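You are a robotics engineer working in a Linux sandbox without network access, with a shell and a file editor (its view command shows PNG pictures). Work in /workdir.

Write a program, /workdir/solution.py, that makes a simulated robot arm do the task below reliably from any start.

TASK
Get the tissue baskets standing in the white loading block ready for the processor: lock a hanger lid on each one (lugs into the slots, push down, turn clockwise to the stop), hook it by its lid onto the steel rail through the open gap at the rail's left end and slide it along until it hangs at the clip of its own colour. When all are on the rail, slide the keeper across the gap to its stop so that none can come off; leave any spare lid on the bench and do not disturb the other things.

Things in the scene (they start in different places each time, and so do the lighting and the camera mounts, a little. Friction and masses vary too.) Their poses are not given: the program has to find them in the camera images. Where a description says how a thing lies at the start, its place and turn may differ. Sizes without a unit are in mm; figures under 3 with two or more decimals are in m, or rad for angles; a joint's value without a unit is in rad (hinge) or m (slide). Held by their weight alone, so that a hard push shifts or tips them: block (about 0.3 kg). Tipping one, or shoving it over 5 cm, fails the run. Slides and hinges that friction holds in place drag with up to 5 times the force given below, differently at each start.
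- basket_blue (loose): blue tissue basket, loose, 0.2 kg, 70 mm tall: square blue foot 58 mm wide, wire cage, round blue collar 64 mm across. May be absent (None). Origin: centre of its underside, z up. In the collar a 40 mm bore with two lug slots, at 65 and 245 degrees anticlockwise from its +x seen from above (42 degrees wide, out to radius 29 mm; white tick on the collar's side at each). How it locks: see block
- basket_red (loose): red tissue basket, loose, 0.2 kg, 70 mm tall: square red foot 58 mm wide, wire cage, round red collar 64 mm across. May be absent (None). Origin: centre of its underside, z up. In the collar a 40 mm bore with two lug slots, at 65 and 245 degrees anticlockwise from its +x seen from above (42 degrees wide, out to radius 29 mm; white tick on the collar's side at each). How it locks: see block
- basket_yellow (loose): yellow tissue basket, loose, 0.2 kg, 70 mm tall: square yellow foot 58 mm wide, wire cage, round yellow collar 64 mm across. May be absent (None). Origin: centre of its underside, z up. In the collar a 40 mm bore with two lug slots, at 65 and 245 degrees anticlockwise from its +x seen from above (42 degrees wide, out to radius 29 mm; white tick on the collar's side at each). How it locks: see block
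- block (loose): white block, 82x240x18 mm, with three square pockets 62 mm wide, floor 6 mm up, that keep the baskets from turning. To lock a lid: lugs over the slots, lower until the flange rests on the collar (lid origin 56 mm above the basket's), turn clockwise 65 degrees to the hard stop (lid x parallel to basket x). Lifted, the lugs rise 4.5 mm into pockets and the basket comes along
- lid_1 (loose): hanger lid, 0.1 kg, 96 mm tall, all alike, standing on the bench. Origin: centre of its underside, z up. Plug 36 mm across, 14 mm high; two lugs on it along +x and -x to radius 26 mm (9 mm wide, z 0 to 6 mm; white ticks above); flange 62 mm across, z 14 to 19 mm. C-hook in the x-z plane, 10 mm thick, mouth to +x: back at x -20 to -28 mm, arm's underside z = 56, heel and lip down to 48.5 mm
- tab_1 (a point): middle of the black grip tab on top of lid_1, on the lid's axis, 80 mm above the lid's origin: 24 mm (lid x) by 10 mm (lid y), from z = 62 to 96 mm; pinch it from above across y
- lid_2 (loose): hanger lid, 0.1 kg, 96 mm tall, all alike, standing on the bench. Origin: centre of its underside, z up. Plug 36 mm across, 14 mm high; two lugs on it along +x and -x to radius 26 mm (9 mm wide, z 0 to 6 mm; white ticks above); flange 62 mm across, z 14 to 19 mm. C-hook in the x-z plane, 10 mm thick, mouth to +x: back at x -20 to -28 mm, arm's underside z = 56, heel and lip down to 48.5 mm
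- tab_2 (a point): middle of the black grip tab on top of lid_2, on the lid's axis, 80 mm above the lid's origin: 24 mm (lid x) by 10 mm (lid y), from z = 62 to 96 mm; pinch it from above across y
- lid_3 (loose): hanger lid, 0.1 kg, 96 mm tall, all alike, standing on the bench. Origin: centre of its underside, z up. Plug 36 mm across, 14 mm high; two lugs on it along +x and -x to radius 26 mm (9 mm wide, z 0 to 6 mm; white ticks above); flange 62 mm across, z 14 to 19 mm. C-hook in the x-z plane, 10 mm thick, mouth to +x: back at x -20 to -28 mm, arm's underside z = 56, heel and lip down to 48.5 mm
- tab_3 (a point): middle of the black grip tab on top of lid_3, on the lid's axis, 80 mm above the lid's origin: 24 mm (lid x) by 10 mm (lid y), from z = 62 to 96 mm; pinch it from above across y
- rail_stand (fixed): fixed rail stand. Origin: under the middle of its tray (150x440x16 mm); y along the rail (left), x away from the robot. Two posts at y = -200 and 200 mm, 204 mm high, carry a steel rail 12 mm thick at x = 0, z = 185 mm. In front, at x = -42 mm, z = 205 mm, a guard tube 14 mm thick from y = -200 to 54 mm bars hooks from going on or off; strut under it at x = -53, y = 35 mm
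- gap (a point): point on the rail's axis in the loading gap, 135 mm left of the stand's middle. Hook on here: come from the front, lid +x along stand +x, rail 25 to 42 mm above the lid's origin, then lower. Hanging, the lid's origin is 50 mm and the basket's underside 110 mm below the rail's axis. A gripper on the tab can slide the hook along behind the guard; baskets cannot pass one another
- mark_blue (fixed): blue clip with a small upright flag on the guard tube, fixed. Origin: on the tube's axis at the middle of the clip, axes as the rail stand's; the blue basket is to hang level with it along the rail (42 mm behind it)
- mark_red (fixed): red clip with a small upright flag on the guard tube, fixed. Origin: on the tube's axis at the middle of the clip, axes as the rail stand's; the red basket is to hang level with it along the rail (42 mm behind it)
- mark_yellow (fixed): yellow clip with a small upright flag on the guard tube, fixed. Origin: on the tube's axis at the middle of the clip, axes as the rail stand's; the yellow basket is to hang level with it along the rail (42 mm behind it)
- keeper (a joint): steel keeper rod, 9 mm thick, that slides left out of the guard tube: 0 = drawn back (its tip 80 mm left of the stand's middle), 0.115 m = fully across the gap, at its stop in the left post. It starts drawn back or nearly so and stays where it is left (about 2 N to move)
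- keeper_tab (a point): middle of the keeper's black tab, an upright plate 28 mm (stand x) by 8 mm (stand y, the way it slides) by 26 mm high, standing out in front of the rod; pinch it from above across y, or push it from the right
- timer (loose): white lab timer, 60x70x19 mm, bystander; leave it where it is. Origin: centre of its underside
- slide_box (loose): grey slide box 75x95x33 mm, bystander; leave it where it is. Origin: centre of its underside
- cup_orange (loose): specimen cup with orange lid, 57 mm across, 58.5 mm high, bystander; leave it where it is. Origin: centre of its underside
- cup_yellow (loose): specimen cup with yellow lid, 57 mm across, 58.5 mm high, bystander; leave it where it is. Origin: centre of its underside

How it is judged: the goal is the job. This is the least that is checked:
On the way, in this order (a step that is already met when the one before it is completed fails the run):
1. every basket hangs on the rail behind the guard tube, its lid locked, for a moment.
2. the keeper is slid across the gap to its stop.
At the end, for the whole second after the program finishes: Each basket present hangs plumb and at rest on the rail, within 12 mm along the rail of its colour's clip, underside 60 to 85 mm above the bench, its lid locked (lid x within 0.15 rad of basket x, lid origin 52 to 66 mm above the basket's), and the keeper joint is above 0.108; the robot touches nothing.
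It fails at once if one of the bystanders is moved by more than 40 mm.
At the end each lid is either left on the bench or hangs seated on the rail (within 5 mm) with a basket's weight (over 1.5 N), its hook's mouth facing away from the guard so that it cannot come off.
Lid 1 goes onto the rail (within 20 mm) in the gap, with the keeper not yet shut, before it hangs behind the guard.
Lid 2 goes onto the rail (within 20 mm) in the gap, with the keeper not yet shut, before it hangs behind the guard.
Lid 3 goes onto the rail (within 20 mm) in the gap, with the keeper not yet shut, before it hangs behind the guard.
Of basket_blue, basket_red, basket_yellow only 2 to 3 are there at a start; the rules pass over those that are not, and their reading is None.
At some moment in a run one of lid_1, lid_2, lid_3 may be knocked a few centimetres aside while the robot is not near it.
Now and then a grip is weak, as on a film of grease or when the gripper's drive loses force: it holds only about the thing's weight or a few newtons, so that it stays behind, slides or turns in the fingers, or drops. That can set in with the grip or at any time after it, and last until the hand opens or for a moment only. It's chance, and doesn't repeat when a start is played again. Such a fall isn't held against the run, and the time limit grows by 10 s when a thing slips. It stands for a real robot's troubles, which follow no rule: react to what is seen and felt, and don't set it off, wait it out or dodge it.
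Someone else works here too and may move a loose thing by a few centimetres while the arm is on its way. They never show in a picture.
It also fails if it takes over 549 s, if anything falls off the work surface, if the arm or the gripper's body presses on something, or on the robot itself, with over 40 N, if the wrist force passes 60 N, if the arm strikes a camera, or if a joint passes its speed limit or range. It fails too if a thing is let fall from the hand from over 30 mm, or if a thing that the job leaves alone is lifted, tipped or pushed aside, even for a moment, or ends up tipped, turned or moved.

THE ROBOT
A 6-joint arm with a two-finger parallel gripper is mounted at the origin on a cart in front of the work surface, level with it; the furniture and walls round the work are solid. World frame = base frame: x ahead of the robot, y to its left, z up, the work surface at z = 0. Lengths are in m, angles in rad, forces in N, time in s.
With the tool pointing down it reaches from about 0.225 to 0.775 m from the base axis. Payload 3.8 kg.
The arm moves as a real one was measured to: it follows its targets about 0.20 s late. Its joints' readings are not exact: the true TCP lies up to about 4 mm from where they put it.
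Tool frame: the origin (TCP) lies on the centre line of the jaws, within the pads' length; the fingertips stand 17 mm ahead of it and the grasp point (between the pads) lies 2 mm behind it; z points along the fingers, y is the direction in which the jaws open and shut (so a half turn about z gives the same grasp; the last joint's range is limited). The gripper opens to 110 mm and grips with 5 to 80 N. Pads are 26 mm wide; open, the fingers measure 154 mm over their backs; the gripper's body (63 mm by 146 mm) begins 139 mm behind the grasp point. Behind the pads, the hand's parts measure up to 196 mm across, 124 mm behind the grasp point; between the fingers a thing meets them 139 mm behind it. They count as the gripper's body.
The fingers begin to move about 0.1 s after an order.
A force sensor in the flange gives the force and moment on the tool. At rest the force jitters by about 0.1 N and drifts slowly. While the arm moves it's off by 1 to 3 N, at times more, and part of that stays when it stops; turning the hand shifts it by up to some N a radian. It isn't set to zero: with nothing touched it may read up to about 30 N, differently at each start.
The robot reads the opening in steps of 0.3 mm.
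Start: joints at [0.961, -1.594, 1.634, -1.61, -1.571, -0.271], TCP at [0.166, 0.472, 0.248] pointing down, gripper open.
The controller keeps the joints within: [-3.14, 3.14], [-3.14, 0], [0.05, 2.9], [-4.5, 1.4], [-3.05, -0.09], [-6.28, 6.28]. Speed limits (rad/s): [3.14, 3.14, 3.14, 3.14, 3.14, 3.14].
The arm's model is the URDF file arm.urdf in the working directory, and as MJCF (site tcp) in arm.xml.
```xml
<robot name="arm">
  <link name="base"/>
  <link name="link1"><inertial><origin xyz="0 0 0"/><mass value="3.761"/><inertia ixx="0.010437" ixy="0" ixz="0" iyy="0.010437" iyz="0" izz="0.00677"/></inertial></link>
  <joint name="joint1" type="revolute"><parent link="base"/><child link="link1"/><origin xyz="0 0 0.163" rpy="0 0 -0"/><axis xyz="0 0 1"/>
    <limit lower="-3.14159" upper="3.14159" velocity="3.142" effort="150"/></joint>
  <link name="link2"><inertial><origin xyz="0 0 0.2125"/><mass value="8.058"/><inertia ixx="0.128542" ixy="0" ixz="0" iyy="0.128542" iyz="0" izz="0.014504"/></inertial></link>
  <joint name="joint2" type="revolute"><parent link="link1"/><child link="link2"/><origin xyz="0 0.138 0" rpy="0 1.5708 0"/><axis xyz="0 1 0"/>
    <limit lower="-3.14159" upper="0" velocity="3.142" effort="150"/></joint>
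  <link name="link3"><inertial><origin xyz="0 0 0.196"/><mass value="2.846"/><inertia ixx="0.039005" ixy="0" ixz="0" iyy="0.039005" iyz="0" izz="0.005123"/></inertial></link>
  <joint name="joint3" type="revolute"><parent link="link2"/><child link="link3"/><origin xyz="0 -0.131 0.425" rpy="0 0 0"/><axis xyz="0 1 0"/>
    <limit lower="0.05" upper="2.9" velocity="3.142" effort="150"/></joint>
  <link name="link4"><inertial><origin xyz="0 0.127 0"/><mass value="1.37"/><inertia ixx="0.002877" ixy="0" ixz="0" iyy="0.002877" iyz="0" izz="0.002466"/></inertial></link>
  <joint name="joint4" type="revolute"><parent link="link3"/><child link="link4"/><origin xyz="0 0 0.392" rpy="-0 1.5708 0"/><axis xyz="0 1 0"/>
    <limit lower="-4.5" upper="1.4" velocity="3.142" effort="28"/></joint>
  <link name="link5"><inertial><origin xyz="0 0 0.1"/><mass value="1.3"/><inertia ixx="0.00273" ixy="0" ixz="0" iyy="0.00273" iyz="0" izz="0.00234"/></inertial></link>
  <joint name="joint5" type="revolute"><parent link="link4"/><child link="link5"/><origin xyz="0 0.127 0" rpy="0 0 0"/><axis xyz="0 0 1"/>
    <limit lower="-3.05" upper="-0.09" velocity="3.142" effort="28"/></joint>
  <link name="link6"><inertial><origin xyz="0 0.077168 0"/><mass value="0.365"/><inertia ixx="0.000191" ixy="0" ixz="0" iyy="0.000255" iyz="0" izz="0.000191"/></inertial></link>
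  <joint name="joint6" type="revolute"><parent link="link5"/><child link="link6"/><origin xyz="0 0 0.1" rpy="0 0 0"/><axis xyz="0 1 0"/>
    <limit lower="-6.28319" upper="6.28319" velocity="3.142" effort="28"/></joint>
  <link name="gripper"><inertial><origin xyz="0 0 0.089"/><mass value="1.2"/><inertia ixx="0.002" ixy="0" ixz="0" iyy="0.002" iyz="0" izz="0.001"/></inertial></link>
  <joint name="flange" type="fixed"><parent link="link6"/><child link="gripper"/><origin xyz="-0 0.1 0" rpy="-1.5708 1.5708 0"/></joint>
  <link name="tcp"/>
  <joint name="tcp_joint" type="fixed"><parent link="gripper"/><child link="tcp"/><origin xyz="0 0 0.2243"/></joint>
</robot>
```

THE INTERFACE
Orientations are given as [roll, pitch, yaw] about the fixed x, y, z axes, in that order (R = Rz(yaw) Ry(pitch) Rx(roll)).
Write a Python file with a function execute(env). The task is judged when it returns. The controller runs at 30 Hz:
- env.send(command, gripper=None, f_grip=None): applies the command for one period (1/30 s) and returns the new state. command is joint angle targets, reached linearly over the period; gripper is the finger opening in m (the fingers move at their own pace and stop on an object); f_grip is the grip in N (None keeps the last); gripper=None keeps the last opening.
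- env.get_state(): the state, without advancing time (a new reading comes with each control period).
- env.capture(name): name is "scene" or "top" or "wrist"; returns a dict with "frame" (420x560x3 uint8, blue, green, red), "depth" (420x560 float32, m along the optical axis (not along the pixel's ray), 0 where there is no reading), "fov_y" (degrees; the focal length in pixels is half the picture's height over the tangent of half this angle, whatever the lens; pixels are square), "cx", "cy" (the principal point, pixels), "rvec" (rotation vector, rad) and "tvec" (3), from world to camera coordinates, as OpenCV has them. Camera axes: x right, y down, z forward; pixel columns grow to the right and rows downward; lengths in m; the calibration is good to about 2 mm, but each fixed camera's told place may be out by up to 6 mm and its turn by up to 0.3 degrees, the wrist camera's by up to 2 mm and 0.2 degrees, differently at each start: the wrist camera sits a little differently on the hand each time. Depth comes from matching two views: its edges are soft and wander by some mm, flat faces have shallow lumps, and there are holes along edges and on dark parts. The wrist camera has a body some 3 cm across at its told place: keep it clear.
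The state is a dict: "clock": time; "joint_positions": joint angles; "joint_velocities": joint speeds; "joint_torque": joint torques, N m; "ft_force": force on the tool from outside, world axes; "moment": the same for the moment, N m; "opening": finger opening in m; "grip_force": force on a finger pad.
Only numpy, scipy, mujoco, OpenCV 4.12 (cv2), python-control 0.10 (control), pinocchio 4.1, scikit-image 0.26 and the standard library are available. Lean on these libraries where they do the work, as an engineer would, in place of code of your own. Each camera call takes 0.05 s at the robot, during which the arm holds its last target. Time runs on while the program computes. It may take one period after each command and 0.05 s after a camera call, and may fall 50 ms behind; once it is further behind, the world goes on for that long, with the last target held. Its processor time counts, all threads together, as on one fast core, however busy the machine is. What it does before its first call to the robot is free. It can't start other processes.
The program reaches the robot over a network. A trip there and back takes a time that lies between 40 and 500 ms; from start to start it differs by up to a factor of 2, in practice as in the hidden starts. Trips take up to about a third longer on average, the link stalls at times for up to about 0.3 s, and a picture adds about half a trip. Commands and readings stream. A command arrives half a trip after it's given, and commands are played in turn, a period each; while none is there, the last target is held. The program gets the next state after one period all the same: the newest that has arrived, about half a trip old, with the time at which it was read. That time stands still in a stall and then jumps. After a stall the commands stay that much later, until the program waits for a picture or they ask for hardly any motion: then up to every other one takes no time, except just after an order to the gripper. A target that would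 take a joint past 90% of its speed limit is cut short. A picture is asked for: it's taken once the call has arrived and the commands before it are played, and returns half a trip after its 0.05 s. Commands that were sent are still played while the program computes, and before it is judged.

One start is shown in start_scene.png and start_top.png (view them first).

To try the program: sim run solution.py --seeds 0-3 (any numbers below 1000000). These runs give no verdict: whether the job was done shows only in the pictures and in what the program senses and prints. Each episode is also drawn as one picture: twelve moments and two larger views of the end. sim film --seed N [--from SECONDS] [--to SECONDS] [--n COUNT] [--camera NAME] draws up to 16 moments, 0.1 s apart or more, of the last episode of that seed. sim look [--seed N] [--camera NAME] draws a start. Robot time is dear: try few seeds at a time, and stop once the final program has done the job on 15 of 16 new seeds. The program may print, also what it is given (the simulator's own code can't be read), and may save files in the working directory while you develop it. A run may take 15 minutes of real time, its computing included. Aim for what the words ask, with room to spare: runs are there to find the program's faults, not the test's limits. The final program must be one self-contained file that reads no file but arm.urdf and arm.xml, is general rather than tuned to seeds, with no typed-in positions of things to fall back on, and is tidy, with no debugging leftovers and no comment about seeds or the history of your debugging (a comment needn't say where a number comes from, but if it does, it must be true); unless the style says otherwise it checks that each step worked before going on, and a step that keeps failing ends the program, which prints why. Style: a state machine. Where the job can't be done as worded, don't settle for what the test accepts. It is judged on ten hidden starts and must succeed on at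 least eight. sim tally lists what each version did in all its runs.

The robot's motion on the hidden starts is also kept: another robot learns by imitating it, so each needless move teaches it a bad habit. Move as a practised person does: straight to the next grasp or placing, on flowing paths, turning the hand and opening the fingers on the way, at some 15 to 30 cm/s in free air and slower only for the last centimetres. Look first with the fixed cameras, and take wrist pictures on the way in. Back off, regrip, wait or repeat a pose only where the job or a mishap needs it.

View /workdir/start_scene.png

View /workdir/start_top.png

```bash
cd /workdir; ls -la; cat arm.xml; sim --help; nproc; python -V
```

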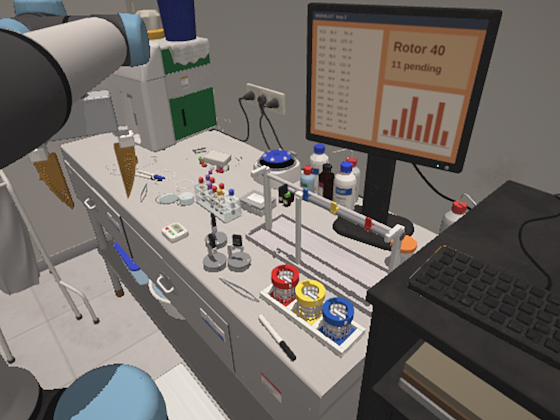

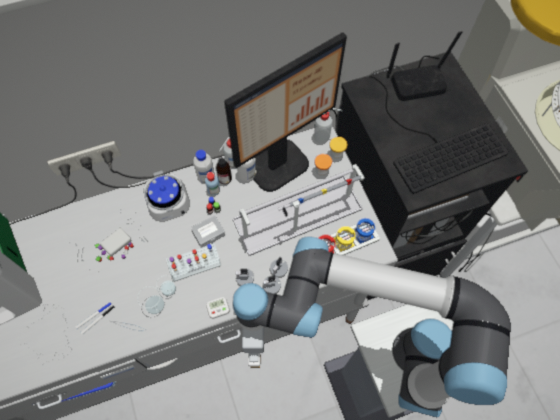

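```text
total 648
drwxr-xr-x  3 agent agent   4096 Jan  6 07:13 .
drwxr-xr-x 23 root  root    4096 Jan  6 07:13 ..
-rw-r--r--  1 agent agent   2853 Jan  1  1970 arm.urdf
-rw-r--r--  1 agent agent   1907 Jan  1  1970 arm.xml
drwxr-xr-x  2 agent agent   4096 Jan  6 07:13 pics
-rw-r--r--  1 agent agent 345230 Jan  1  1970 start_scene.png
-rw-r--r--  1 agent agent 292570 Jan  1  1970 start_top.png
<mujoco model="arm">
  <compiler angle="radian" eulerseq="XYZ"/>
  <worldbody>
    <body name="link1" pos="0 0 0.163" euler="0 0 -0">
      <joint name="joint1" axis="0 0 1" range="-3.14159 3.14159" armature="2.93"/>
      <inertial pos="0 0 0" mass="3.761" fullinertia="0.010437 0.010437 0.00677 0 0 0"/>
      <body name="link2" pos="0 0.138 0" euler="0 1.5708 0">
        <joint name="joint2" axis="0 1 0" range="-3.14159 0" armature="2.94"/>
        <inertial pos="0 0 0.2125" mass="8.058" fullinertia="0.128542 0.128542 0.014504 0 0 0"/>
        <body name="link3" pos="0 -0.131 0.425" euler="0 0 0">
          <joint name="joint3" axis="0 1 0" range="0.05 2.9" armature="2.6"/>
          <inertial pos="0 0 0.196" mass="2.846" fullinertia="0.039005 0.039005 0.005123 0 0 0"/>
          <body name="link4" pos="0 0 0.392" euler="-0 1.5708 0">
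            <joint name="joint4" axis="0 1 0" range="-4.5 1.4" armature="0.307"/>
            <inertial pos="0 0.127 0" mass="1.37" fullinertia="0.002877 0.002877 0.002466 0 0 0"/>
            <body name="link5" pos="0 0.127 0" euler="0 0 0">
              <joint name="joint5" axis="0 0 1" range="-3.05 -0.09" armature="0.302"/>
              <inertial pos="0 0 0.1" mass="1.3" fullinertia="0.00273 0.00273 0.00234 0 0 0"/>
              <body name="link6" pos="0 0 0.1" euler="0 0 0">
                <joint name="joint6" axis="0 1 0" range="-6.28319 6.28319" armature="0.292"/>
                <inertial pos="0 0.077168 0" mass="0.365" fullinertia="0.000191 0.000255 0.000191 0 0 0"/>
                <body name="gripper" pos="-0 0.1 0" euler="-1.5708 1.5708 0">
                  <inertial pos="0 0 0.089" mass="1.2" diaginertia="0.002 0.002 0.001"/>
                  <site name="tcp" pos="0 0 0.2243"/>
                </body>
              </body>
            </body>
          </body>
        </body>
      </body>
    </body>
  </worldbody>
</mujoco>usage: sim [-h] {run,look,film,tally} ...

positional arguments:
  {run,look,film,tally}

options:
  -h, --help            show this help message and exit
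4
Python 3.13.15
```

```bash
cd /workdir; for c in run look film tally; do sim $c --help; done; ls pics; sim look --seed 1; sim look --seed 2 --camera wrist; sim tally
```

```text
usage: sim run [-h] [--seeds SEEDS] [--film] program

positional arguments:
  program

options:
  -h, --help     show this help message and exit
  --seeds SEEDS
  --film
usage: sim look [-h] [--seed SEED] [--camera CAMERA]

options:
  -h, --help       show this help message and exit
  --seed SEED
  --camera CAMERA
usage: sim film [-h] [--seed SEED] [--from START] [--to STOP] [--n N]
                [--camera CAMERA]

options:
  -h, --help       show this help message and exit
  --seed SEED
  --from START
  --to STOP
  --n N
  --camera CAMERA
usage: sim tally [-h] [program]

positional arguments:
  program

options:
  -h, --help  show this help message and exit
picture: /workdir/pics/look_1.png
picture: /workdir/pics/look_2.png
no runs yet
```

View /workdir/pics/look_1.png

View /workdir/pics/look_2.png

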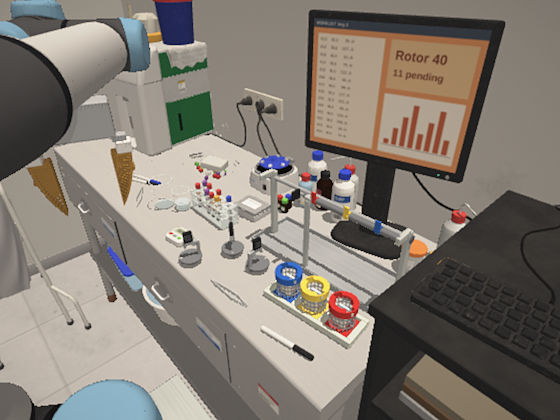

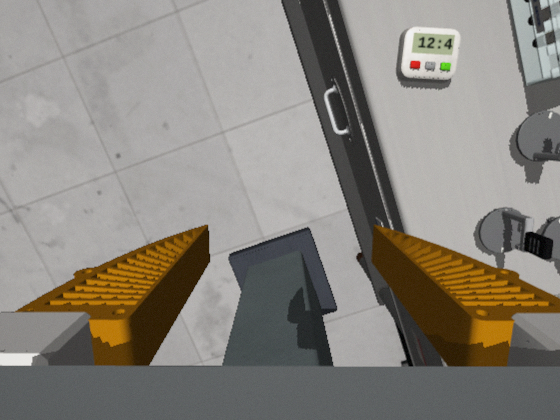

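```bash
cd /workdir; mkdir -p dev data; cat > dev/grab.py <<'E'
import pickle, time, os
def execute(env):
    s=env.get_state(); d={'state':s}
    for n in ('scene','top','wrist'):
        d[n]=env.capture(n); print(n, env.get_state()['clock'], {k:v for k,v in d[n].items() if k not in('frame','depth')})
    print(s)
    k=len([f for f in os.listdir('data') if f.startswith('start')])
    pickle.dump(d,open('data/start_%d_%d.pkl'%(k,os.getpid()),'wb'))
E
sim run dev/grab.py --seeds 0-5; ls data
```

```text
seed 0: ran (3.89 s)
  peaks (forces smoothed over 0.04 s; joint_speed as a share of its limit): {'wrist_N': 0.03, 'joint_speed': 0.0}
  printed:
    scene 0.5583 {'fov_y': 56.64447777436191, 'cx': 282.8979631318269, 'cy': 205.96159443527142, 'rvec': array([ 2.00382663, -0.79747153,  0.40478705]), 'tvec': array([-0.19614452,  0.4271931 ,  0.5951023 ])}
    top 1.4917 {'fov_y': 43.34943986956089, 'cx': 271.80126244715325, 'cy': 216.84041042763803, 'rvec': array([ 1.68901516, -2.28566101,  0.50706937]), 'tvec': array([0.4658144 , 0.46100027, 1.65273829])}
    wrist 2.3417 {'fov_y': 63.20318727838685, 'cx': 280.79570673771684, 'cy': 210.0776003406044, 'rvec': array([-2.89663076,  0.49557848,  0.05070813]), 'tvec': array([0.00665578, 0.46299903, 0.55909526])}
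    {'clock': 0.0, 'joint_positions': array([ 0.960696, -1.594296,  1.6338  , -1.610304, -1.5708  , -0.271308]), 'joint_velocities': array([ 0.0015382 , -0.00098558, -0.00314361, -0.00180398, -0.0023634 ,
            0.00019501]), 'joint_torque': array([ 4.97240845e-03, -2.35864345e+01, -2.45488888e+01, -2.80371286e+00,
           -2.70932329e-03,  2.35607808e-03]), 'ft_force': array([ 2.747885  ,  5.12230103, -8.56970266]), 'moment': array([ 0.22449961, -0.02839958,  0.05616965]), 'grip_force': 0.0, 'opening': 0.110484}
seed 1: ran (2.97 s)
  peaks (forces smoothed over 0.04 s; joint_speed as a share of its limit): {'wrist_N': 0.03, 'joint_speed': 0.0}
  printed:
    scene 0.3833 {'fov_y': 56.64447777436191, 'cx': 282.8979631318269, 'cy': 205.96159443527142, 'rvec': array([ 2.01094831, -0.77927491,  0.42956534]), 'tvec': array([-0.21153516,  0.4396873 ,  0.57219421])}
    top 0.9167 {'fov_y': 43.34943986956089, 'cx': 271.80126244715325, 'cy': 216.84041042763803, 'rvec': array([ 1.63520997, -2.33749439,  0.48691615]), 'tvec': array([0.46424219, 0.41198849, 1.658147  ])}
    wrist 1.4667 {'fov_y': 63.20318727838685, 'cx': 280.79570673771684, 'cy': 210.0776003406044, 'rvec': array([-2.89663039,  0.49557854,  0.05070838]), 'tvec': array([0.0066548 , 0.46299837, 0.55909657])}
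    {'clock': 0.0, 'joint_positions': array([ 0.960696, -1.594296,  1.6338  , -1.610304, -1.5708  , -0.271296]), 'joint_velocities': array([-0.00062308,  0.00053797, -0.00268264, -0.0006333 ,  0.00365076,
            0.00292205]), 'joint_torque': array([ 6.25346708e-03, -2.35941810e+01, -2.45459649e+01, -2.80283555e+00,
            3.81866634e-03,  5.49432134e-03]), 'ft_force': array([ 0.71883072, -4.99669937, -2.212875  ]), 'moment': array([ 0.01573211, -0.01816163,  0.06318525]), 'grip_force': 0.0, 'opening': 0.110484}
seed 2: ran (3.0 s)
  peaks (forces smoothed over 0.04 s; joint_speed as a share of its limit): {'wrist_N': 0.03, 'joint_speed': 0.0}
  printed:
    scene 0.375 {'fov_y': 56.64447777436191, 'cx': 282.8979631318269, 'cy': 205.96159443527142, 'rvec': array([ 2.02425339, -0.77364826,  0.42955883]), 'tvec': array([-0.21123224,  0.42227145,  0.60357809])}
    top 0.95 {'fov_y': 43.34943986956089, 'cx': 271.80126244715325, 'cy': 216.84041042763803, 'rvec': array([ 1.65295873, -2.31020982,  0.4886993 ]), 'tvec': array([0.46540085, 0.43734707, 1.67958444])}
    wrist 1.5167 {'fov_y': 63.20318727838685, 'cx': 280.79570673771684, 'cy': 210.0776003406044, 'rvec': array([-2.8966302 ,  0.49557854,  0.05070855]), 'tvec': array([0.00665361, 0.46299676, 0.55909783])}
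    {'clock': 0.0, 'joint_positions': array([ 0.960708, -1.594296,  1.6338  , -1.610304, -1.5708  , -0.271296]), 'joint_velocities': array([-0.00101282, -0.00141336,  0.00197371,  0.00062442,  0.00213637,
           -0.0021031 ]), 'joint_torque': array([ 4.99363053e-03, -2.35993883e+01, -2.45491196e+01, -2.80383062e+00,
           -2.17328777e-03, -4.26227738e-03]), 'ft_force': array([-0.20687497, -1.8107689 , -7.38448204]), 'moment': array([-0.03417352, -0.1021541 ,  0.02759313]), 'grip_force': 0.0, 'opening': 0.110484}
seed 3: ran (3.37 s)
  peaks (forces smoothed over 0.04 s; joint_speed as a share of its limit): {'wrist_N': 0.03, 'joint_speed': 0.0}
  printed:
    scene 0.4833 {'fov_y': 56.64447777436191, 'cx': 282.8979631318269, 'cy': 205.96159443527142, 'rvec': array([ 2.03217977, -0.7270649 ,  0.43501778]), 'tvec': array([-0.21569778,  0.43229099,  0.59249495])}
    top 1.1833 {'fov_y': 43.34943986956089, 'cx': 271.80126244715325, 'cy': 216.84041042763803, 'rvec': array([ 1.68397001, -2.30080892,  0.48999663]), 'tvec': array([0.45333788, 0.44791112, 1.67356102])}
    wrist 1.8583 {'fov_y': 63.20318727838685, 'cx': 280.79570673771684, 'cy': 210.0776003406044, 'rvec': array([-2.89663061,  0.49557883,  0.05070819]), 'tvec': array([0.00665525, 0.46299802, 0.55909591])}
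    {'clock': 0.0, 'joint_positions': array([ 0.960696, -1.594296,  1.6338  , -1.610304, -1.5708  , -0.271296]), 'joint_velocities': array([-0.00152753,  0.0015486 ,  0.00032827,  0.00124656, -0.00037482,
           -0.00136915]), 'joint_torque': array([ 4.92655481e-05, -2.36081372e+01, -2.45504505e+01, -2.79720301e+00,
            6.14389205e-04, -8.54085209e-04]), 'ft_force': array([2.45224979, 0.0699968 , 0.38498768]), 'moment': array([-0.01046846, -0.02817309,  0.02367182]), 'grip_force': 0.0, 'opening': 0.110484}
seed 4: ran (3.81 s)
  peaks (forces smoothed over 0.04 s; joint_speed as a share of its limit): {'wrist_N': 0.03, 'joint_speed': 0.0}
  printed:
    scene 0.5667 {'fov_y': 56.64447777436191, 'cx': 282.8979631318269, 'cy': 205.96159443527142, 'rvec': array([ 2.04356598, -0.7891514 ,  0.42680014]), 'tvec': array([-0.21026263,  0.43731694,  0.59778478])}
    top 1.4 {'fov_y': 43.34943986956089, 'cx': 271.80126244715325, 'cy': 216.84041042763803, 'rvec': array([ 1.63412234, -2.32008131,  0.5044278 ]), 'tvec': array([0.46606568, 0.44507055, 1.64484478])}
    wrist 2.25 {'fov_y': 63.20318727838685, 'cx': 280.79570673771684, 'cy': 210.0776003406044, 'rvec': array([-2.89663044,  0.49557869,  0.05070837]), 'tvec': array([0.00665477, 0.46299893, 0.55909677])}
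    {'clock': 0.0, 'joint_positions': array([ 0.960696, -1.594296,  1.6338  , -1.610292, -1.5708  , -0.271296]), 'joint_velocities': array([-0.00036626,  0.00072712, -0.00090274, -0.0018983 , -0.00119991,
            0.00093845]), 'joint_torque': array([ 3.96338735e-03, -2.36039719e+01, -2.45504770e+01, -2.80148794e+00,
           -7.45642219e-03, -3.23962496e-03]), 'ft_force': array([-6.19366137, -0.59066997, -1.83173293]), 'moment': array([-0.0364821 ,  0.17985112,  0.08300825]), 'grip_force': 0.0, 'opening': 0.110484}
seed 5: ran (2.85 s)
  peaks (forces smoothed over 0.04 s; joint_speed as a share of its limit): {'wrist_N': 0.03, 'joint_speed': 0.0}
  printed:
    scene 0.3333 {'fov_y': 56.64447777436191, 'cx': 282.8979631318269, 'cy': 205.96159443527142, 'rvec': array([ 1.98357273, -0.7953184 ,  0.43737283]), 'tvec': array([-0.19711316,  0.45346767,  0.55978351])}
    top 0.8833 {'fov_y': 43.34943986956089, 'cx': 271.80126244715325, 'cy': 216.84041042763803, 'rvec': array([ 1.6605034 , -2.29867629,  0.50643053]), 'tvec': array([0.45729338, 0.44995723, 1.67882612])}
    wrist 1.3833 {'fov_y': 63.20318727838685, 'cx': 280.79570673771684, 'cy': 210.0776003406044, 'rvec': array([-2.89663033,  0.49557867,  0.0507085 ]), 'tvec': array([0.00665435, 0.46299695, 0.55909696])}
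    {'clock': 0.0, 'joint_positions': array([ 0.960696, -1.594296,  1.6338  , -1.610304, -1.5708  , -0.271308]), 'joint_velocities': array([ 0.00082459,  0.00328549, -0.00153748, -0.00329274,  0.00120585,
            0.00014587]), 'joint_torque': array([ 4.54772235e-03, -2.36147991e+01, -2.45563940e+01, -2.79876513e+00,
           -9.04195978e-03,  2.74338218e-03]), 'ft_force': array([ 1.10595141, -6.0007639 , -1.19726911]), 'moment': array([-0.3950621 , -0.02596307, -0.24671816]), 'grip_force': 0.0, 'opening': 0.110484}
6 run
start_0_1000.pkl
start_1_996.pkl
start_2_997.pkl
start_3_993.pkl
start_4_1030.pkl
start_5_1027.pkl
```

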